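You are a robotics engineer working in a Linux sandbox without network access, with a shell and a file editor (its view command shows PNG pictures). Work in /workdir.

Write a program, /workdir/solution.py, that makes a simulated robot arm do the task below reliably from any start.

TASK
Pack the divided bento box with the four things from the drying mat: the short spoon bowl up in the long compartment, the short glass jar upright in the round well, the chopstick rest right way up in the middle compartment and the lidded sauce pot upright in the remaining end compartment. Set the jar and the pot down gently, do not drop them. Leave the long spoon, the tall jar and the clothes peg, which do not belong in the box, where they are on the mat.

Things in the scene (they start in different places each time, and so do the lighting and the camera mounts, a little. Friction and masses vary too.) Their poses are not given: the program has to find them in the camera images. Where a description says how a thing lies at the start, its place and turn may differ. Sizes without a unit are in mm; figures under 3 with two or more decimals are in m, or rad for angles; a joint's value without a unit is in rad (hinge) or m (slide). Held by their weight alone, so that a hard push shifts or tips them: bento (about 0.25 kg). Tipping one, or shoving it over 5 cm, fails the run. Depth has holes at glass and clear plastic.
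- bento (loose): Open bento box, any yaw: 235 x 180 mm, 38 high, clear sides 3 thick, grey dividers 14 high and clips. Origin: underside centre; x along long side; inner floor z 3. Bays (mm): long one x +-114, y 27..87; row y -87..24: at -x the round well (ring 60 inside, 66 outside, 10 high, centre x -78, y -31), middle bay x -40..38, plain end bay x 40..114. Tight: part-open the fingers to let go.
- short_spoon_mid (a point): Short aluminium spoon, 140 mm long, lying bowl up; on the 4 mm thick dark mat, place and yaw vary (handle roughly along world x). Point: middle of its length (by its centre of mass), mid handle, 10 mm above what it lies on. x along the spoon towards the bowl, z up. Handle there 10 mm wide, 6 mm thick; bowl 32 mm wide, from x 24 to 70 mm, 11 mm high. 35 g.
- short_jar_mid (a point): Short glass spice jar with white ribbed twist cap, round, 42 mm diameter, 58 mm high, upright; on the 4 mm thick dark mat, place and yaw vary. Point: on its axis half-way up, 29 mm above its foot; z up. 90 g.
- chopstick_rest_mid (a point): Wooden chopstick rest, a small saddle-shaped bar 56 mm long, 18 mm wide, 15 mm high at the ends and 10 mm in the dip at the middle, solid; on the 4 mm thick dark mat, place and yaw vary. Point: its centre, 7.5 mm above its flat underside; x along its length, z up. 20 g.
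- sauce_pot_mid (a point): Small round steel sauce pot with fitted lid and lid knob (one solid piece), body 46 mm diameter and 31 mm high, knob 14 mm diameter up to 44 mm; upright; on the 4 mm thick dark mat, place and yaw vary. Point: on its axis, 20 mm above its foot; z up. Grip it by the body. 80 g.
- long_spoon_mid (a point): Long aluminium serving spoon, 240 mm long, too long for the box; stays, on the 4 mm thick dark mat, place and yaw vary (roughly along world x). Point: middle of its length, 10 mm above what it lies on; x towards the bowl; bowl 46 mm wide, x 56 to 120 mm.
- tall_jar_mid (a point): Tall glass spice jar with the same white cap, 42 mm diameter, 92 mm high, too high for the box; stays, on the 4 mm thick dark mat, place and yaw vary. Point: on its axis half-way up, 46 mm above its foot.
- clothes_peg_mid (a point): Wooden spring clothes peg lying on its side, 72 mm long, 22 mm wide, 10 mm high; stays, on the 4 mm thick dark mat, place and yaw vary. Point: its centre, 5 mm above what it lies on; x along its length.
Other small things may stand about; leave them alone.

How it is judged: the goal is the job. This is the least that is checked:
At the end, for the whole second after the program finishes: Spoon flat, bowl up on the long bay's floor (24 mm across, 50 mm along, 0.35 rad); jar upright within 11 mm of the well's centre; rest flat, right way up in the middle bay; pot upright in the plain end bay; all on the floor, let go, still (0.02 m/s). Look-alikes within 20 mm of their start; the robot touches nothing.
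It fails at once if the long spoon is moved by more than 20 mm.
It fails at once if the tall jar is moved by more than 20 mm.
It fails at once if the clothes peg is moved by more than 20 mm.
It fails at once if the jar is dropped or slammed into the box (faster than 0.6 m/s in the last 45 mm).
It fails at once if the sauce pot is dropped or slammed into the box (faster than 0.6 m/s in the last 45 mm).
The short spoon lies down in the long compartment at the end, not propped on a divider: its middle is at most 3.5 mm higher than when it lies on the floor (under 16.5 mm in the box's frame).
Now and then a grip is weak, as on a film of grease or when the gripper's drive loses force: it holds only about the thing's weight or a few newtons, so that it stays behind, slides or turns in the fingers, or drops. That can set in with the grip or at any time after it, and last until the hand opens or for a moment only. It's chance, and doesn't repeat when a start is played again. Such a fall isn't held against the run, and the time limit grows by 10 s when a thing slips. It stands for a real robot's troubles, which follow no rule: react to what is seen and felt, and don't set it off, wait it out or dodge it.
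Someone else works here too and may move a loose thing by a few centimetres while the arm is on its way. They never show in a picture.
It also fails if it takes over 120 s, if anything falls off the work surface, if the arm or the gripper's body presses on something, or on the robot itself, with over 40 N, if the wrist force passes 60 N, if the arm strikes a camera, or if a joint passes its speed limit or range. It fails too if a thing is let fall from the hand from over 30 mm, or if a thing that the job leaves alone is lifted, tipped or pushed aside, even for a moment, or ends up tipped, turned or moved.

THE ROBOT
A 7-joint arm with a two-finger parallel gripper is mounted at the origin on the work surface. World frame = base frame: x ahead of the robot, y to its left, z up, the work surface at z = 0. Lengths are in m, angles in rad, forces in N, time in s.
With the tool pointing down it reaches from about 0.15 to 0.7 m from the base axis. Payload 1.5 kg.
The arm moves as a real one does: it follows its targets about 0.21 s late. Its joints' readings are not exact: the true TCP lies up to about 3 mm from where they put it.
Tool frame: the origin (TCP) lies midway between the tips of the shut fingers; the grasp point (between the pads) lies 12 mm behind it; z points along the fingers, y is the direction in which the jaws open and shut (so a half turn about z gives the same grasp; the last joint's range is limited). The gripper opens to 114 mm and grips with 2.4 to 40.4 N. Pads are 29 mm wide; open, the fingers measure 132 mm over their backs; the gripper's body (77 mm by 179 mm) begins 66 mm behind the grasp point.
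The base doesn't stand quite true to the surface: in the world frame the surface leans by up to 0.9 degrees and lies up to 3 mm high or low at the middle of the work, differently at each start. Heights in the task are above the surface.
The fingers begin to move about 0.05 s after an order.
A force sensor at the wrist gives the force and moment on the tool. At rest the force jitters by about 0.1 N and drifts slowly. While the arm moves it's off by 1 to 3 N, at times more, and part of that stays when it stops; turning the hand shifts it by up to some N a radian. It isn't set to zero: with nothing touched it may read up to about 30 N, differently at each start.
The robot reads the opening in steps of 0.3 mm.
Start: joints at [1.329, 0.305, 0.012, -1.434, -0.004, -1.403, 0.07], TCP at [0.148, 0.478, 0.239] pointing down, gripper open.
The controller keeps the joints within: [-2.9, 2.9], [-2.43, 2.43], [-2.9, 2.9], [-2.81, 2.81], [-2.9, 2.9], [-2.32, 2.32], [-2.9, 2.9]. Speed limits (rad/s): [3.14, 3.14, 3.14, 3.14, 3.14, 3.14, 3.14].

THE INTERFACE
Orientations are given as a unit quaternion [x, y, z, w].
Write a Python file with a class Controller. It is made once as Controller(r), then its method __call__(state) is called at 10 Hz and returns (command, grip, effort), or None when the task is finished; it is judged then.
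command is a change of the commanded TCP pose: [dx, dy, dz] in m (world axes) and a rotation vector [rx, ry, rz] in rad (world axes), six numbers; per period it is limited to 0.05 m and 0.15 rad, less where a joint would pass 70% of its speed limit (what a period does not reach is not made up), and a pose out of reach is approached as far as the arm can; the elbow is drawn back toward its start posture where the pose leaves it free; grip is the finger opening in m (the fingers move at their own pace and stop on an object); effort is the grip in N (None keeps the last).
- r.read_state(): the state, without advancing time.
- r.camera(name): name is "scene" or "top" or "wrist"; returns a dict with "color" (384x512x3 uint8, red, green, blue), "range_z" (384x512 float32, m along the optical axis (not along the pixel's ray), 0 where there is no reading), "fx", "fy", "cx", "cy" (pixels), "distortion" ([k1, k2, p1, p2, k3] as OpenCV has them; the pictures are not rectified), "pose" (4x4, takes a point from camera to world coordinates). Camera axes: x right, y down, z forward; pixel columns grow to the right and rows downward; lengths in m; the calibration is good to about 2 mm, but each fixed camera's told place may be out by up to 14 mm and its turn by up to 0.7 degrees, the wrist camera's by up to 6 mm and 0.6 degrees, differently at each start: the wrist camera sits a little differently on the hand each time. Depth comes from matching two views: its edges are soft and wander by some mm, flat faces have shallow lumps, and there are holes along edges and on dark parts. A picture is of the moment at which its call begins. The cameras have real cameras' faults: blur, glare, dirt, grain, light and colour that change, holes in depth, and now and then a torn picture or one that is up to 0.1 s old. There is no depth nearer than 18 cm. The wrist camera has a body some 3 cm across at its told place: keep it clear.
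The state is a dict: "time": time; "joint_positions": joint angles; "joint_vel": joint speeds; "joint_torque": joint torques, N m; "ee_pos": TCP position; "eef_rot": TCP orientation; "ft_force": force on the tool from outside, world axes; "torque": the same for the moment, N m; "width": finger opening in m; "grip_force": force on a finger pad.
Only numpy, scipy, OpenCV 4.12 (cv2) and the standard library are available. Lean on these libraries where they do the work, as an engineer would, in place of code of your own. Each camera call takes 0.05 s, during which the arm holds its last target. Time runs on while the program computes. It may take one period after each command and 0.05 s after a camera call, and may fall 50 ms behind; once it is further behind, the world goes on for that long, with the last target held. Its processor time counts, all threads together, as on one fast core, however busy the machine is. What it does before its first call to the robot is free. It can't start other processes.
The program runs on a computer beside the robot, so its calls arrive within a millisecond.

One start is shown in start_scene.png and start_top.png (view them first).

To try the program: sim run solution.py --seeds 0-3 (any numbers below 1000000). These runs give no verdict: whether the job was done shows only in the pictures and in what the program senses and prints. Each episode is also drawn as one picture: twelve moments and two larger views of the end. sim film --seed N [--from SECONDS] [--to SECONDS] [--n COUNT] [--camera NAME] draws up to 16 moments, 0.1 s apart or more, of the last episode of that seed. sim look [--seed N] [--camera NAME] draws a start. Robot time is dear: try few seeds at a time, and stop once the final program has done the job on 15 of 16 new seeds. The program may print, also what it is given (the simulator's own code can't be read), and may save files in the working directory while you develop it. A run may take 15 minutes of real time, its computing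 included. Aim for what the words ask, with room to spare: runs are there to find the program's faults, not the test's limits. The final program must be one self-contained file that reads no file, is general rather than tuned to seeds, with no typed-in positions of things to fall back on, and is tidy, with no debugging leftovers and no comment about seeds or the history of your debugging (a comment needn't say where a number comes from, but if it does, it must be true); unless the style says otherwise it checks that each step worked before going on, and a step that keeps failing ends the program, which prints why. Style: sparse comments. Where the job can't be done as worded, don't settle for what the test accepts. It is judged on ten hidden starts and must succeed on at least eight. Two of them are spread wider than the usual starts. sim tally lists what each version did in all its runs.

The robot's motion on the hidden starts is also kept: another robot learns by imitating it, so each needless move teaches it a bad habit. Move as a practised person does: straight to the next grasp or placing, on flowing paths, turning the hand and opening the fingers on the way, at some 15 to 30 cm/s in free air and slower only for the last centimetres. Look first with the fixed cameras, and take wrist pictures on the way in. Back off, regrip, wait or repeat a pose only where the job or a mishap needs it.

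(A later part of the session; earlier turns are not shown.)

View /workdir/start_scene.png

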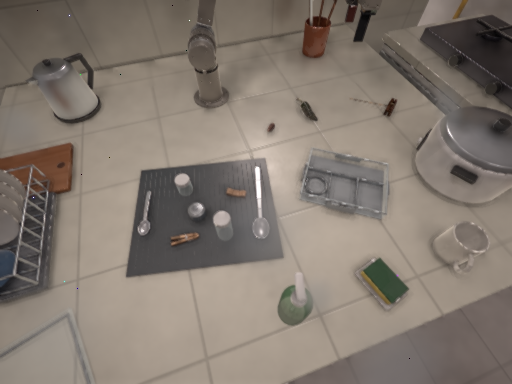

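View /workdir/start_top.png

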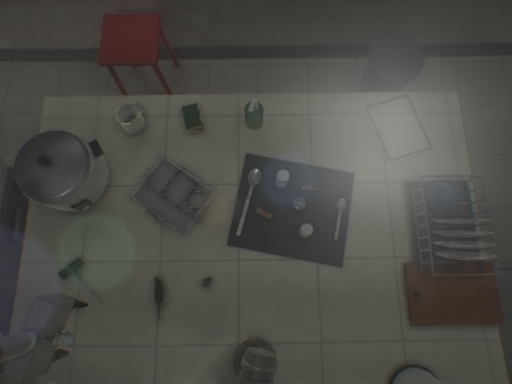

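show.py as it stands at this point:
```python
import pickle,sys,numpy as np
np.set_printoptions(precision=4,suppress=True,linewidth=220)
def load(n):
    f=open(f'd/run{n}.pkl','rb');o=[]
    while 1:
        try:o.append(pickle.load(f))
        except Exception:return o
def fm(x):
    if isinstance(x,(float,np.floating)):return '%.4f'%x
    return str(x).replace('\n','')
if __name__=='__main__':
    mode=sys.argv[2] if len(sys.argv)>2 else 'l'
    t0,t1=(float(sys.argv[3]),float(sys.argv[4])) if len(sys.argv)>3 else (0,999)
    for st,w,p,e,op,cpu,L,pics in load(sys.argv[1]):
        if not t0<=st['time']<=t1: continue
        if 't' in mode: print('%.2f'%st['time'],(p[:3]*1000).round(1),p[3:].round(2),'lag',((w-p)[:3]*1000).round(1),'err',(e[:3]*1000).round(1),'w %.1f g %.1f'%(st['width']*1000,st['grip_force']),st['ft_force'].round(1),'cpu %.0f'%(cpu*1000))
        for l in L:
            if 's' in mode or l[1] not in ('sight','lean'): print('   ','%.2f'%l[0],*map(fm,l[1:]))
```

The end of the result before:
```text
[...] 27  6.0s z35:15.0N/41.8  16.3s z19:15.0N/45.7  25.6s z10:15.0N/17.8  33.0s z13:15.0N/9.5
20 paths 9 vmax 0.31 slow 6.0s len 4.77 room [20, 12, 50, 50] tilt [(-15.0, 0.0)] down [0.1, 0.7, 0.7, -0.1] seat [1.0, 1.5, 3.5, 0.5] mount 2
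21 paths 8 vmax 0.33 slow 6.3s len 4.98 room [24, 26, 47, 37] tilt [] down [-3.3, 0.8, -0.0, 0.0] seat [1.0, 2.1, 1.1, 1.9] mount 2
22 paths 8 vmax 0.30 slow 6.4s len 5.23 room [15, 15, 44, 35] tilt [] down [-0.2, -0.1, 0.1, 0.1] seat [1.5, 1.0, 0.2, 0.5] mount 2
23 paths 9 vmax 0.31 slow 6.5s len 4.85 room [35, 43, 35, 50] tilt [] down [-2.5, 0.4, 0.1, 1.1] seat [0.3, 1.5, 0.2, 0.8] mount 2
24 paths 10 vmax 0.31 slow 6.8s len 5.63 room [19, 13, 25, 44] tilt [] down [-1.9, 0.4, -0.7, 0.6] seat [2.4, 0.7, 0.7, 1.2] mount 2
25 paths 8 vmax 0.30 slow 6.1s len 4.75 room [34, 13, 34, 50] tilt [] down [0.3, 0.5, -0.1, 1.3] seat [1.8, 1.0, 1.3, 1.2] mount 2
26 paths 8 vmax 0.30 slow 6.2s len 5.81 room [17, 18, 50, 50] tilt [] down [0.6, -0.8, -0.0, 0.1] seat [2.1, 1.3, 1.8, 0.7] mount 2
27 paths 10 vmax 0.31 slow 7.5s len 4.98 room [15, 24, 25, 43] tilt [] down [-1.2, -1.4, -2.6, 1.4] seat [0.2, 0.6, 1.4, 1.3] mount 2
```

```bash
cd /workdir; python3 show.py 27 t 5.6 8.6 | cut -c1-125; python3 show.py 24 t 3 5.6 | cut -c1-125; python3 show.py 20 t 6.8 10 | cut -c1-125; python3 - <<'E'
from show import *
import cv2
ims=[]
for n in (20,24,27,26):
    D=load(n);t=np.array([d[0]['time'] for d in D]);p=np.array([d[2] for d in D]);v=np.linalg.norm(np.diff(p[:,:3],axis=0),axis=1)/np.diff(t)
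    im=np.full((330,1900,3),255,'u1')
    for y,c,tt in((p[:,2]*1000,(255,0,0),t),(v*1000,(0,0,255),t[1:]),(p[:,3]*50+150,(0,150,0),t)):
        cv2.polylines(im,[np.int32(np.c_[tt*45,325-y])],False,c,1)
    yz=np.full((330,1900,3),255,'u1')[:220];cv2.polylines(yz,[np.int32(np.c_[p[:,1]*1000+500,215-p[:,2]*1000])],False,(0,0,0),1)
    ims+=[im,yz]
cv2.imwrite('pics/t.png',np.vstack(ims[:6]))
E
```

View /workdir/pics/t.png

```text
5.67 [ 657.8 -116.1   37.7] [ 1.31  0.   -0.  ] lag [-0.2 -0.  -0.2] err [ 2.4 -0.9  0.5] w 67.4 g 0.0 [-3.9 -2.   4.8] cpu 0
5.77 [ 657.5 -116.1   36.9] [1.31 0.   0.  ] lag [ 0.  -0.   0.7] err [ 2.4 -0.9  0.2] w 57.9 g 0.0 [-4.3 -2.1  4.6] cpu 2
5.87 [ 657.3 -116.    36.2] [1.31 0.   0.  ] lag [ 0.3 -0.1  1.3] err [ 2.4 -0.9  0.2] w 46.7 g 0.0 [-4.4 -2.   4.6] cpu 1
5.97 [ 657.3 -116.    35.9] [1.31 0.   0.  ] lag [ 0.3 -0.1  1.6] err [ 2.4 -0.9  0.2] w 41.8 g 15.0 [-4.4 -1.8  6.6] cpu 1
6.07 [ 657.2 -116.    35.9] [1.31 0.   0.  ] lag [ 0.3 -0.1  7. ] err [ 2.2 -0.8 -0.4] w 41.8 g 15.0 [-4.5 -1.7  8.6] cpu 6
    6.07 closed jar 0.0418 [-0.0003  0.0001 -0.0016 -0.0004  0.001   0.0031] 14.9871 3.9460
    6.07 path [0.3995 0.2917 0.0304 1.7725 0.     0.    ] 0.1187 2.5316 2.0816 3.2673 0.1080
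6.17 [ 657.3 -115.9   34.9] [1.31 0.   0.  ] lag [ 0.3 -0.2  2.6] err [ 2.2 -0.8 -0.4] w 41.8 g 2.2 [-4.1 -2.4  4.3] cpu 3
6.27 [ 656.6 -115.7   36.3] [1.31 0.   0.  ] lag [ 0.9 -0.4  1.3] err [ 2.2 -0.8 -0.4] w 44.4 g 0.0 [-4.4 -2.5  4.9] cpu 1
6.37 [ 657.3 -116.    38. ] [1.31 0.   0.  ] lag [ 0.3 -0.1 -0.4] err [ 2.2 -0.8 -0.4] w 54.3 g 0.0 [-3.8 -2.3  4.7] cpu 1
6.47 [ 657.2 -115.9   37.8] [ 1.31 -0.    0.  ] lag [ 0.4 -0.2 -0.3] err [ 2.1 -0.8 -0.6] w 65.1 g 0.0 [-4.3 -2.1  4.2] cpu 2
6.57 [ 657.4 -115.9   37.8] [ 1.31 -0.    0.  ] lag [ 0.2 -0.2 -0.3] err [ 2.1 -0.7 -0.5] w 67.1 g 0.0 [-4.5 -1.8  4.5] cpu 1
6.67 [ 657.6 -116.    38.1] [ 1.31 -0.   -0.  ] lag [-0.  -0.1 -0.5] err [ 2.1 -0.7 -0.3] w 57.6 g 0.0 [-4.5 -2.2  4.5] cpu 2
6.77 [ 657.7 -116.    38.2] [ 1.31 -0.   -0.  ] lag [-0.1 -0.1 -0.7] err [ 2.1 -0.7 -0.3] w 46.7 g 0.0 [-4.4 -2.2  4.6] cpu 1
6.87 [ 657.5 -116.    38.3] [ 1.31 -0.   -0.  ] lag [ 0.  -0.1 -0.8] err [ 2.1 -0.7 -0.3] w 41.8 g 15.0 [-4.4 -2.   4.6] cpu 
6.97 [ 657.5 -116.1   38.3] [ 1.31 -0.   -0.  ] lag [ 0.  -0.   4.6] err [ 2.1 -0.7 -0. ] w 41.8 g 15.0 [-4.5 -2.   4.8] cpu 
    6.97 closed jar 0.0418 [-0.      0.      0.0007 -0.0001 -0.0001 -0.0005] 14.9884 0.1550
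    6.97 path [0.3995 0.2917 0.0327 1.7725 0.     0.    ] 0.1187 2.5318 2.0818 3.2675 0.1080
7.07 [ 657.5 -116.    38.3] [ 1.31 -0.   -0.  ] lag [-0.8  1.3 17.8] err [ 2.1 -0.7  0.1] w 41.8 g 15.0 [-4.6 -2.   4. ] cpu 
7.17 [ 657.6 -115.9   39.3] [ 1.31 -0.   -0.  ] lag [-4.2  6.4 34. ] err [ 2.1 -0.6  0. ] w 41.8 g 15.0 [-3.7 -2.4  3.9] cpu 
7.27 [ 654.6 -115.1   44.5] [1.31 0.   0.01] lag [-6.7 14.4 45.9] err [ 1.9 -0.6 -0.1] w 41.8 g 15.0 [-4.7 -2.3  3. ] cpu 3
7.37 [ 653.7 -113.7   57. ] [1.31 0.   0.  ] lag [-13.5  24.9  46.3] err [ 1.8 -0.6 -0.1] w 41.8 g 15.0 [-3.4 -2.   3.7] cpu 
7.47 [ 651.2 -110.9   73.4] [1.31 0.   0.  ] lag [-20.4  37.   34.6] err [ 1.8 -0.7 -0.1] w 41.8 g 15.0 [-5.  -1.6  4. ] cpu 
7.57 [ 649.  -104.5   90.8] [ 1.32  0.   -0.01] lag [-29.1  48.   17.2] err [ 1.8 -0.8  0. ] w 41.8 g 15.0 [-3.5 -2.8  5.1] c
7.67 [641.9 -90.  101.6] [ 1.34 -0.   -0.01] lag [-34.4  53.1   6.4] err [ 1.9 -0.8  0.1] w 41.8 g 15.0 [-3.7 -2.3  4.3] cpu 
7.77 [632.  -73.9 106.7] [ 1.36 -0.   -0.  ] lag [-38.1  58.4   1.3] err [ 1.9 -0.8  0.2] w 41.8 g 15.0 [-4.7 -2.8  4.2] cpu 
7.87 [621.4 -56.4 108.9] [ 1.38  0.   -0.  ] lag [-42.   63.8  -0.9] err [ 1.9 -0.8  0.2] w 41.8 g 15.0 [-3.  -2.6  4.5] cpu 
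7.97 [609.4 -36.9 109.8] [ 1.4  0.  -0. ] lag [-45.2  68.3  -1.8] err [ 1.9 -0.8  0.3] w 41.8 g 15.0 [-4.  -2.   3.4] cpu 2
8.07 [596.3 -15.5 110.1] [ 1.42  0.   -0.  ] lag [-47.7  71.7  -2.1] err [ 1.9 -0.7  0.3] w 41.8 g 15.0 [-4.3 -1.1  3.8] cpu 
8.17 [582.1   7.4 110.3] [ 1.45 -0.   -0.  ] lag [-49.5  74.   -2.3] err [ 1.9 -0.7  0.3] w 41.8 g 15.0 [-2.5 -2.1  4.7] cpu 
8.27 [567.2  31.6 110.4] [ 1.47 -0.   -0.  ] lag [-50.6  75.1  -2.4] err [ 2.  -0.7  0.3] w 41.8 g 15.0 [-3.1 -1.8  3.5] cpu 
8.37 [551.7  56.6 110.4] [ 1.5 -0.  -0. ] lag [-51.   75.2  -2.4] err [ 2.  -0.7  0.4] w 41.8 g 15.0 [-3.6 -1.7  3.6] cpu 1
8.47 [535.8  82.5 110.4] [ 1.53 -0.   -0.  ] lag [-50.5  73.7  -2.4] err [ 2.  -0.6  0.4] w 41.8 g 15.0 [-3.2 -1.7  4. ] cpu 
8.57 [519.5 109.3 110.4] [ 1.56 -0.   -0.  ] lag [-49.2  70.5  -2.4] err [ 2.  -0.5  0.4] w 41.8 g 15.0 [-5.  -1.8  2.7] cpu 
3.00 [378.7  57.2 170.9] [ 1.12 -0.    0.  ] lag [ 39.5 -71.4  -9.9] err [1.4 0.2 1.3] w 70.1 g 0.0 [-2.2 -2.4  6. ] cpu 1
3.10 [391.8  33.8 168. ] [ 1.11 -0.    0.  ] lag [ 37.7 -68.2  -9.1] err [1.4 0.2 1.3] w 70.1 g 0.0 [-2.6 -3.2  5.8] cpu 1
3.20 [404.2  11.3 165.4] [ 1.1 -0.   0. ] lag [ 35.6 -64.3  -8.1] err [1.5 0.2 1.3] w 70.1 g 0.0 [-3.7 -3.3  7.1] cpu 2
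3.30 [416.1 -10.7 163.1] [ 1.09 -0.   -0.  ] lag [ 37.5 -67.   -7.5] err [1.5 0.2 1.4] w 70.1 g 0.0 [-2.1 -3.1  6.8] cpu 15
3.45 [430.8 -42.3 160.6] [ 1.07 -0.   -0.  ] lag [ 36.8 -60.3  -6.7] err [1.4 0.  1.4] w 70.1 g 0.0 [-3.7 -5.4  6.5] cpu 34
3.60 [443.8 -64.4 158.7] [ 1.06 -0.   -0.  ] lag [ 33.5 -55.8 -13.5] err [1.4 0.  1.5] w 70.1 g 0.0 [-3.  -3.6  6.5] cpu 36
3.75 [458.8 -89.6 157. ] [ 1.06 -0.   -0.01] lag [ 24.5 -41.2 -34. ] err [ 1.3 -0.   1.6] w 70.1 g 0.0 [-2.8 -2.9  6.2] cpu 3
3.90 [ 469.  -111.7  151. ] [ 1.05 -0.   -0.  ] lag [ 16.4 -22.9 -56.2] err [ 1.3 -0.2  1.6] w 70.1 g 0.0 [-2.6 -3.7  6.7] cp
4.05 [ 477.1 -125.6  135.2] [ 1.04 -0.   -0.  ] lag [  8.4  -9.3 -67.3] err [ 1.2 -0.3  1.7] w 70.1 g 0.0 [-2.9 -3.   6.1] cp
4.20 [ 485.9 -132.7  112.5] [ 1.04 -0.   -0.01] lag [ -0.3  -2.4 -62.9] err [ 1.3 -0.4  1.8] w 70.1 g 0.0 [-2.5 -2.9  7.3] cp
4.35 [ 487.2 -134.9   86.1] [ 1.04 -0.   -0.01] lag [ -1.5  -0.3 -42.8] err [ 1.4 -0.4  1.9] w 70.1 g 0.0 [-3.2 -2.7  6.6] cp
4.45 [ 488.  -134.7   70.5] [ 1.05 -0.   -0.01] lag [ -2.3  -0.5 -32.1] err [ 1.4 -0.4  2. ] w 70.1 g 0.0 [-2.1 -2.7  5.7] cp
4.55 [ 488.4 -133.5   57.7] [ 1.05 -0.   -0.01] lag [ -2.6  -1.7 -22.9] err [ 1.6 -0.3  2.1] w 70.1 g 0.0 [-2.8 -2.3  6.6] cp
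4.65 [ 488.  -133.7   48.3] [ 1.05 -0.   -0.  ] lag [ -2.3  -1.5 -15.8] err [ 1.8 -0.2  2.3] w 70.1 g 0.0 [-4.  -2.2  6.1] cp
4.75 [ 487.6 -133.8   41.6] [ 1.05 -0.   -0.  ] lag [ -1.9  -1.4 -10.3] err [2.1 0.1 2.4] w 70.1 g 0.0 [-3.  -3.   6.2] cpu 2
4.85 [ 487.2 -134.    36.9] [ 1.05 -0.   -0.  ] lag [-1.4 -1.2 -5.9] err [2.4 0.3 2.4] w 70.1 g 0.0 [-3.  -2.9  6.3] cpu 2
4.95 [ 486.8 -134.2   33.8] [ 1.05 -0.   -0.  ] lag [-1.  -1.  -2.8] err [2.5 0.5 2.4] w 70.1 g 0.0 [-2.6 -2.8  6.5] cpu 2
5.05 [ 486.5 -134.4   32.1] [ 1.05 -0.   -0.  ] lag [-0.8 -0.8 -1.1] err [2.6 0.6 2.4] w 67.4 g 0.0 [-3.  -2.7  6.6] cpu 1
5.15 [ 486.  -134.6   30.8] [1.05 0.   0.  ] lag [-0.3 -0.6  0.2] err [2.6 0.7 2.1] w 57.9 g 0.0 [-2.9 -2.9  6.3] cpu 1
5.25 [ 485.6 -134.8   29.7] [1.05 0.   0.  ] lag [ 0.1 -0.4  1.3] err [2.6 0.7 2.1] w 46.7 g 0.7 [-3.3 -2.3  7.3] cpu 1
5.35 [ 485.8 -135.1   29.4] [1.05 0.   0.  ] lag [-0.1 -0.2  1.6] err [2.6 0.7 2.1] w 41.8 g 15.0 [-2.5 -2.5  9.3] cpu 1
5.45 [ 485.8 -135.1   29.4] [1.05 0.   0.  ] lag [-0.1 -0.2  6.9] err [2.7 0.7 1.5] w 41.8 g 15.0 [-2.6 -2.6  7.8] cpu 11
    5.45 closed jar 0.0418 [ 0.0001  0.0002 -0.0016 -0.0003  0.0014  0.0021] 14.9986 1.3025
    5.45 path [0.3964 0.1855 0.0304 0.0483 0.     0.    ] 0.1241 1.8133 1.3633 2.5490 0.1080
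5.55 [ 485.3 -134.9   29.5] [1.05 0.   0.  ] lag [-0.1  1.5 20.4] err [2.5 0.8 1.1] w 41.8 g 15.0 [-3.  -2.8  5.4] cpu 2
6.81 [ 539.9 -105.1  109. ] [ 0.84 -0.   -0.01] lag [ 3.6 84.6 -1. ] err [0.6 0.6 3. ] w 41.8 g 14.9 [17.1 -3.2  2. ] cpu 3
6.91 [542.2 -79.1 110. ] [ 0.78 -0.   -0.01] lag [ 3.8 88.4 -2. ] err [0.7 0.6 3. ] w 41.8 g 14.9 [17.3 -3.7  1.6] cpu 2
7.01 [544.7 -51.1 110.3] [ 0.71 -0.   -0.01] lag [ 3.9 90.  -2.3] err [0.7 0.6 3.1] w 41.8 g 14.9 [17.1 -3.2  4. ] cpu 2
7.11 [546.1 -21.9 110.4] [ 0.64 -0.   -0.  ] lag [ 5.  89.4 -2.4] err [0.8 0.6 3.1] w 41.8 g 14.9 [17.3 -3.6  1. ] cpu 2
7.21 [546.6   7.4 111.6] [ 0.57 -0.   -0.  ] lag [ 6.9 87.  -3.6] err [0.8 0.7 3.1] w 41.8 g 14.9 [19.1 -3.1  2.3] cpu 2
7.31 [549.   36.4 112.3] [ 0.5 -0.  -0. ] lag [ 7.6 93.7 -4.3] err [0.8 0.7 3.2] w 41.8 g 14.9 [18.2 -2.7  1.4] cpu 45
7.46 [552.6  78.  112.6] [ 0.41 -0.01 -0.  ] lag [ 4.  80.1 -3.8] err [0.8 0.8 3.3] w 41.8 g 14.9 [18.5 -3.2  2.9] cpu 121
    7.51 path [0.5376 0.1991 0.0318 0.1303 0.     0.    ] 0.0000 0.7831 0.3331 1.5188 0.1089
7.66 [555.7 121.2 112.5] [ 0.31 -0.01  0.  ] lag [-3.  56.5 -3.9] err [0.8 1.  3.5] w 41.8 g 14.9 [19.7 -3.3  1.5] cpu 47
7.81 [556.6 142.5 112.9] [ 0.24 -0.01 -0.  ] lag [-10.   48.1  -8.8] err [0.8 1.  3.6] w 41.8 g 14.9 [19.  -3.7  1.7] cpu 66
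7.96 [554.8 164.9 113. ] [ 0.19 -0.01 -0.  ] lag [-13.7  32.7 -23.6] err [0.8 1.  3.8] w 41.8 g 14.9 [19.  -3.3  2.4] cpu 71
8.11 [549.7 182.4 111.2] [ 0.16 -0.01  0.  ] lag [-11.6  17.8 -41. ] err [0.8 1.  4.2] w 41.8 g 14.9 [18.6 -4.4  3.2] cpu 45
8.26 [545.9 194.4 100.8] [ 0.15 -0.01  0.  ] lag [ -7.9   6.  -47.6] err [1.  1.2 4.6] w 41.8 g 14.9 [18.6 -4.   2.4] cpu 71
8.41 [540.6 197.7  81.6] [ 0.14 -0.   -0.  ] lag [ -2.6   2.7 -38.9] err [1.  1.2 4.6] w 41.8 g 14.9 [18.9 -4.5  2.2] cpu 75
8.56 [539.9 199.4  62.7] [ 0.14 -0.   -0.  ] lag [ -1.8   1.1 -26.9] err [1.1 1.2 4.6] w 41.8 g 14.9 [19.2 -4.4  1.2] cpu 62
8.71 [539.3 197.8  48.9] [ 0.14  0.   -0.  ] lag [ -1.    2.6 -16.9] err [1.2 0.8 4.4] w 41.8 g 14.9 [19.3 -5.7  1.5] cpu 69
8.86 [538.7 199.2  39.9] [ 0.15  0.   -0.  ] lag [-0.3  1.4 -9.1] err [1.3 0.7 4.3] w 41.8 g 14.9 [18.5 -4.7  2.2] cpu 2
8.96 [538.7 199.5  35.9] [ 0.15  0.   -0.  ] lag [-0.3  1.  -5.3] err [1.4 0.5 4.2] w 41.8 g 14.9 [18.9 -4.4  1.9] cpu 2
9.06 [538.5 199.9  33.1] [ 0.15  0.   -0.  ] lag [-0.1  0.6 -3.5] err [1.4 0.5 4.1] w 41.8 g 14.9 [19.3 -4.6  1.8] cpu 1
9.16 [538.4 200.2  31.7] [ 0.15  0.   -0.  ] lag [-0.   0.4 -3.1] err [1.4 0.4 4.1] w 41.8 g 14.9 [19.2 -4.8  2. ] cpu 1
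9.26 [538.3 200.3  30.8] [ 0.15  0.   -0.  ] lag [ 0.1  0.2 -3.3] err [1.4 0.4 4.2] w 41.8 g 14.9 [18.8 -4.6  3.4] cpu 2
9.36 [538.2 200.3  30.7] [ 0.15  0.   -0.  ] lag [0.2 0.3 1. ] err [1.4 0.4 4.2] w 41.8 g 14.9 [18.8 -4.4  8.6] cpu 2
    9.36 down jar [-0.0002 -0.0003  0.0001  0.0021  0.0022 -0.0014] 6.1836 0.0418
9.46 [539.  200.5  28.9] [ 0.15 -0.   -0.  ] lag [-0.6  0.1  2.8] err [1.4 0.4 4.2] w 44.1 g 0.0 [19.3 -4.6  1.8] cpu 2
9.56 [537.8 200.3  28.2] [ 0.15  0.   -0.  ] lag [0.6 0.2 8.5] err [1.2 0.3 3.8] w 54.0 g 0.0 [19.4 -4.8  2.6] cpu 20
    9.56 grasp pot [ 0.      0.      0.013   5.236  -0.2618  0.    ] 0.0460 3.2702 [0.0122]
    9.56 path [ 0.4187 -0.1276  0.019  -1.0472 -0.2618  0.    ] 0.2824 2.0290 1.5790 2.9608 0.1500
9.66 [538.  200.2  27.9] [ 0.15  0.   -0.  ] lag [ 0.4  0.3 22. ] err [1.1 0.2 2.8] w 57.2 g 0.0 [19.1 -4.7  2.2] cpu 2
9.76 [536.7 199.8  29.7] [ 0.15  0.01 -0.  ] lag [ 1.7  0.7 38.9] err [0.7 0.1 2.3] w 57.6 g 0.0 [19.1 -4.6  2.5] cpu 2
9.86 [534.9 199.   37.2] [ 0.15  0.01 -0.  ] lag [ 1.9 -2.7 52.9] err [ 0.5 -0.   2.3] w 57.9 g 0.0 [18.8 -4.9  2.1] cpu 2
9.96 [536.5 199.7  51.8] [ 0.15  0.01 -0.  ] lag [ -3.3 -13.1  59.9] err [ 0.4 -0.   2.3] w 57.9 g 0.0 [19.  -3.9  2.4] cpu 3
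```

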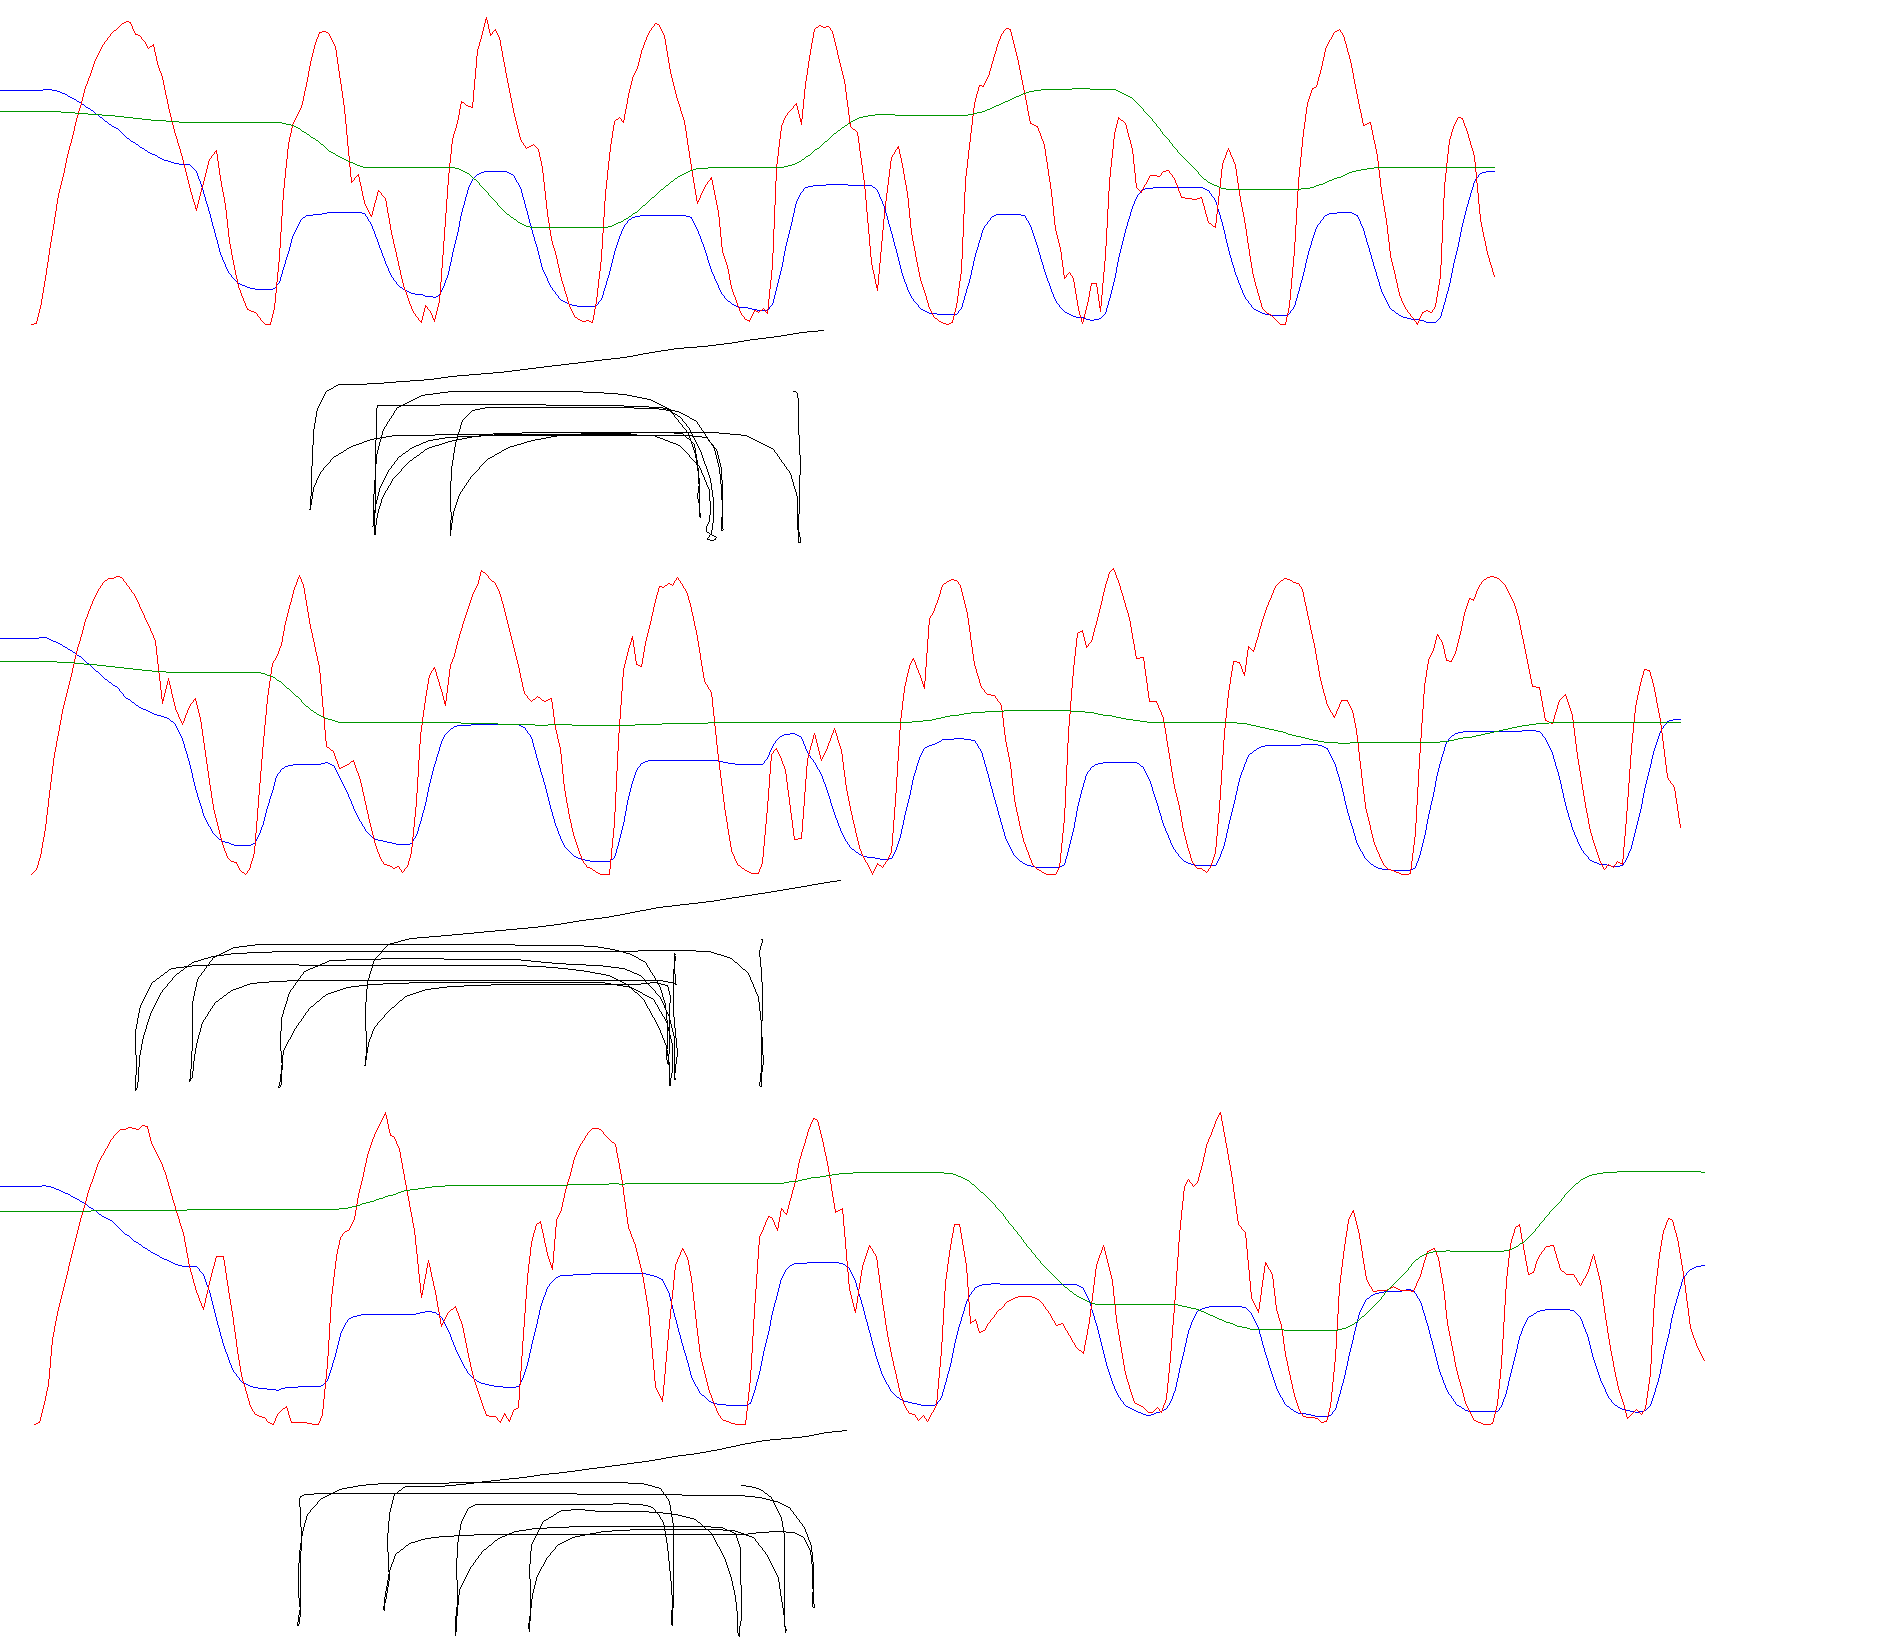

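```bash
cd /workdir; python3 show.py 24 s 14.5 18.5 | cut -c1-125; python3 show.py 20 t 23 24.9 | cut -c1-135; python3 show.py 20 s 18 20 | grep -e "sight rest" -e path| cut -c1-125;  python3 show.py 27 s 13.2 15.4 | grep -e "sight pot" -e path| cut -c1-125; python3 show.py 27 l 19 30 | cut -c1-125; python3 - <<'E'
from show import *
import collections
a=collections.defaultdict(list)
for n in list(range(20,28)):
    L=[l for d in load(n) for l in d[6] if l[1]=='sight']
    for i,l in enumerate(L):
        if l[2]=='box':
            ref=[m for m in L if m[2]=='box' and abs(m[0]-l[0])<3 and m[5]>.45 and min(m[6:8])>.3]
            if ref: a['box'].append((l[5],min(l[6:8]),np.linalg.norm(l[3]-np.median([m[3] for m in ref],0))*1e3))
        elif l[2] in('jar','pot','rest'):
            ref=[m for m in L if m[2]==l[2] and abs(m[0]-l[0])<2 and m[6]>.8 and m[5]>.6]
            if ref and l[5]>.5*l[6]: a[l[2]].append((l[5],l[6],np.linalg.norm(l[3]-np.median([m[3] for m in ref],0))*1e3))
for k,v in a.items():
    v=np.array(v)
    for lo,hi in ((0,.05),(.05,.14),(.14,.3),(.3,.45),(.45,.65),(.65,3)):
        m=(v[:,1]>=lo)&(v[:,1]<hi)
        if m.any(): print(k,lo,hi,m.sum(),np.percentile(v[m,2],[50,90,100]).round(1),np.percentile(v[m,0],[0,50]).round(2))
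E
```

```text
    15.40 sight box [0.4476 0.2027] 0.0256 0.1476 0.2000 0.1376 0.0064
    15.55 sight box [0.4481 0.2051] 0.0222 0.1885 0.2529 0.1524 0.0064
    15.70 sight box [0.4468 0.2029] 0.0458 0.1796 0.3471 0.1260 0.0039
    15.85 sight box [0.4474 0.2006] 0.0573 0.2002 0.2647 0.2061 0.0022
    16.00 sight box [0.4472 0.2008] 0.0653 0.2374 0.3151 0.2364 0.0020
    16.15 sight box [0.4472 0.2009] 0.0590 0.2188 0.3531 0.2213 0.0020
    16.30 sight box [0.4473 0.2007] 0.0565 0.2211 0.3497 0.2239 0.0020
    16.45 sight box [0.4472 0.2008] 0.0563 0.2274 0.3388 0.2139 0.0020
    16.60 sight box [0.4472 0.2009] 0.0576 0.2096 0.3203 0.1994 0.0019
    16.75 sight box [0.4472 0.2009] 0.0571 0.2379 0.4035 0.2370 0.0019
    17.50 sight box [0.4438 0.2003] 0.0857 0.3297 0.3039 0.4171 0.0014
    17.50 path [0.5224 0.1761 0.0185 0.0482 0.     0.    ] 0.0000 0.6544 0.3973 1.5830 0.1109
    17.55 sight box [0.4454 0.203 ] 0.0511 0.3512 0.4166 0.3923 0.0015
    17.70 sight box [0.4452 0.2024] 0.0525 0.3539 0.3561 0.4438 0.0017
    17.85 sight box [0.445  0.2023] 0.0519 0.3454 0.3823 0.3949 0.0022
    18.00 sight box [0.4451 0.2019] 0.0493 0.3477 0.3864 0.3676 0.0011
    18.15 sight box [0.4473 0.2004] 0.0659 0.2323 0.2387 0.3001 0.0022
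    18.30 sight box [0.4473 0.2002] 0.0618 0.2226 0.3101 0.2544 0.0035
    18.45 sight box [0.4471 0.2016] 0.0413 0.2193 0.3994 0.2058 0.0021
23.06 [608.1 199.3  78.3] [ 1.7 -0.  -0. ] lag [  5.6  12.1 -55.7] err [0.5 0.7 3.7] w 17.8 g 15.0 [13.8 -3.3  2.5] cpu 49
23.21 [613.3 209.6  54. ] [ 1.71 -0.   -0.  ] lag [  0.7   2.2 -39.5] err [0.5 0.8 3.7] w 17.8 g 15.0 [13.5 -3.9  2.4] cpu 67
23.36 [615.1 210.8  34.2] [ 1.71 -0.   -0.  ] lag [ -0.9   1.2 -23.4] err [0.7 0.9 3.8] w 17.8 g 15.0 [12.4 -4.   1.5] cpu 2
23.46 [616.1 209.3  24.8] [ 1.71 -0.   -0.  ] lag [ -1.7   2.8 -16.4] err [0.9 0.7 3.8] w 17.8 g 15.0 [13.2 -3.6  2.4] cpu 3
23.56 [616.8 206.2  17.9] [ 1.71  0.   -0.  ] lag [ -2.4   5.9 -10.7] err [ 1.3 -0.1  3.9] w 17.8 g 15.0 [12.8 -3.8  2.2] cpu 2
23.66 [616.4 206.6  13.2] [ 1.71  0.   -0.  ] lag [-2.   5.5 -6.4] err [ 1.7 -1.2  4. ] w 17.8 g 15.0 [13.7 -4.2  2.7] cpu 2
23.76 [615.2 210.8  10.2] [ 1.72 -0.   -0.  ] lag [-0.8  1.3 -4.4] err [ 1.7 -1.   4.1] w 17.8 g 15.0 [12.8 -4.3  2.3] cpu 1
23.86 [614.1 215.    8.4] [ 1.72 -0.   -0.  ] lag [ 0.3 -2.9 -3.6] err [1.5 0.3 4.1] w 17.8 g 15.0 [13.8 -4.3  2.5] cpu 1
23.96 [613.4 216.1   7.7] [ 1.73 -0.   -0.  ] lag [ 1.  -4.  -3.9] err [1.1 1.4 4.3] w 17.8 g 15.0 [13.2 -4.1  4.9] cpu 1
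24.06 [613.4 216.    7.6] [ 1.73 -0.   -0.  ] lag [ 1. -4.  1.] err [1.1 1.4 4.3] w 17.8 g 15.0 [13.1 -3.1  8.9] cpu 1
    24.06 down rest [-0.001   0.0039  0.0007  0.006  -0.0016 -0.0018] 5.9061 0.0178
24.16 [613.8 215.1   5.8] [ 1.72 -0.   -0.  ] lag [ 0.6 -3.   2.8] err [1.1 1.4 4.3] w 20.4 g 0.0 [14.3 -3.5  2.2] cpu 1
24.26 [612.9 211.1   5. ] [1.72 0.   0.  ] lag [1.5 1.  8.3] err [0.7 1.  4. ] w 29.9 g 0.0 [13.1 -3.8  3. ] cpu 13
    24.26 grasp spoon [0.    0.    0.005 0.    0.    0.   ] 0.0100 3.4794 [0.05]
    24.26 path [ 0.5421 -0.0501  0.0107 -0.2891  0.      0.    ] 0.1713 2.7916 2.3416 3.6693 0.1342
24.36 [614.  207.1   5.1] [1.71 0.   0.  ] lag [ 0.4  4.9 20.8] err [ 0.7 -0.8  3.3] w 33.2 g 0.0 [13.6 -4.3  2.4] cpu 2
24.46 [613.6 207.3   6.4] [1.71 0.   0.01] lag [ 0.3  3.  37.6] err [ 0.6 -1.6  2.6] w 33.6 g 0.0 [13.6 -4.1  2.5] cpu 3
24.56 [612.2 211.6  11.7] [ 1.72 -0.    0.01] lag [ 0.7 -5.1 53.5] err [ 0.4 -1.5  2.4] w 33.9 g 0.0 [12.7 -3.7  1.4] cpu 2
24.66 [612.6 213.9  25.8] [ 1.72 -0.    0.01] lag [ -1.3 -13.1  61.2] err [ 0.4 -1.3  2.3] w 33.9 g 0.0 [13.5 -3.3  1.4] cpu 2
24.76 [612.9 213.8  44.9] [ 1.7 -0.   0. ] lag [ -3.6 -20.4  62.3] err [ 0.3 -1.2  2.4] w 33.9 g 0.0 [13.6 -3.   2.9] cpu 2
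24.86 [612.5 210.   65.2] [ 1.68 -0.   -0.  ] lag [ -7.1 -30.7  63.6] err [ 0.3 -1.1  2.4] w 33.9 g 0.0 [13.3 -4.3  2.5] cpu 22
    19.11 sight rest [ 0.4833 -0.1246] 1.1381 0.2689 0.3065 0.0145 nan 0.0065
    19.26 sight rest [ 0.4846 -0.1254] 1.1952 0.6163 0.6935 0.0144 0.0046 0.0065
    19.41 sight rest [ 0.4845 -0.1252] 1.1880 0.7674 0.8582 0.0141 0.0043 0.0065
    19.56 sight rest [ 0.4845 -0.1253] 1.2059 0.7692 0.8544 0.0146 0.0045 0.0063
    19.71 sight rest [ 0.4846 -0.1256] 1.1936 0.6859 0.7625 0.0142 0.0042 0.0064
    19.86 sight rest [ 0.4848 -0.1255] 1.1907 0.6342 0.7050 0.0148 0.0050 0.0062
    14.17 sight pot [ 0.582  -0.2006] 0.0000 0.3321 0.3539 nan nan 0.0067
    14.32 sight pot [ 0.5826 -0.2009] 0.0000 0.7358 0.7553 0.0429 0.0084 0.0068
    14.47 sight pot [ 0.5831 -0.202 ] 0.0000 0.9340 0.9549 0.0427 0.0082 0.0069
    14.62 sight pot [ 0.5829 -0.202 ] 0.0000 0.9051 0.9454 0.0430 0.0084 0.0069
    14.77 sight pot [ 0.5829 -0.2018] 0.0000 0.9228 0.9549 0.0431 0.0087 0.0069
    14.92 sight pot [ 0.583  -0.2018] 0.0000 0.9343 0.9406 0.0431 0.0089 0.0070
    15.07 sight pot [ 0.5831 -0.202 ] 0.0000 0.9332 0.9335 0.0434 0.0089 0.0068
    20.42 down pot [ 0.     -0.0004 -0.0014 -0.0003  0.0004  0.0005] 4.8733 0.0457
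    20.62 grasp rest [0.     0.     0.0045 0.     0.     0.    ] 0.0180 3.0439 [0.0249]
    20.62 path [ 0.6487 -0.0419  0.0134 -0.6097  0.      0.    ] 0.1588 3.6200 3.1700 4.5084 0.1384
    21.37 seat pot [0.0006 0.0006] -0.0015 0.9934 0
    25.72 closed rest 0.0178 [-0.0004 -0.0001 -0.0012  0.0008  0.0017 -0.0013] 14.9998 -0.7288
    25.72 path [ 0.4047  0.2427  0.0127 -1.0976  0.      0.    ] 0.1421 2.0258 1.5758 2.7615 0.1144
    29.17 down rest [-0.0003 -0.0004 -0.0026 -0.     -0.0005 -0.0016] 0.1065 0.0178
    29.37 grasp spoon [0.    0.    0.005 0.    0.    0.   ] 0.0100 3.9491 [0.0434]
    29.37 path [0.4732 0.0294 0.009  0.4757 0.     0.    ] 0.1664 2.2267 1.7767 3.1043 0.1325
jar 0.14 0.3 4 [1.4 1.7 1.8] [0.18 0.22]
jar 0.3 0.45 1 [0.5 0.5 0.5] [0.39 0.39]
jar 0.45 0.65 5 [1.7 2.5 2.9] [0.52 0.56]
jar 0.65 3 52 [0.8 1.7 2.6] [0.59 0.86]
rest 0.14 0.3 1 [4.6 4.6 4.6] [0.18 0.18]
rest 0.3 0.45 3 [1.4 1.7 1.7] [0.27 0.34]
rest 0.45 0.65 7 [1.5 2.6 2.7] [0.43 0.49]
rest 0.65 3 129 [ 0.4  1.5 93.9] [0.43 0.85]
pot 0.05 0.14 1 [3.9 3.9 3.9] [0.1 0.1]
pot 0.14 0.3 1 [2.4 2.4 2.4] [0.21 0.21]
pot 0.3 0.45 3 [1.7 1.9 1.9] [0.33 0.33]
pot 0.65 3 74 [0.6 1.9 3.5] [0.61 0.92]
box 0 0.05 1 [3.8 3.8 3.8] [0.16 0.16]
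box 0.05 0.14 1 [3.2 3.2 3.2] [0.16 0.16]
box 0.14 0.3 20 [2.7 4.1 5.1] [0.16 0.27]
box 0.3 0.45 42 [1.5 2.6 4.1] [0.27 0.41]
box 0.45 0.65 111 [0.6 1.9 3.9] [0.39 0.56]
box 0.65 3 65 [0.4 1.5 4.4] [0.57 0.67]
```

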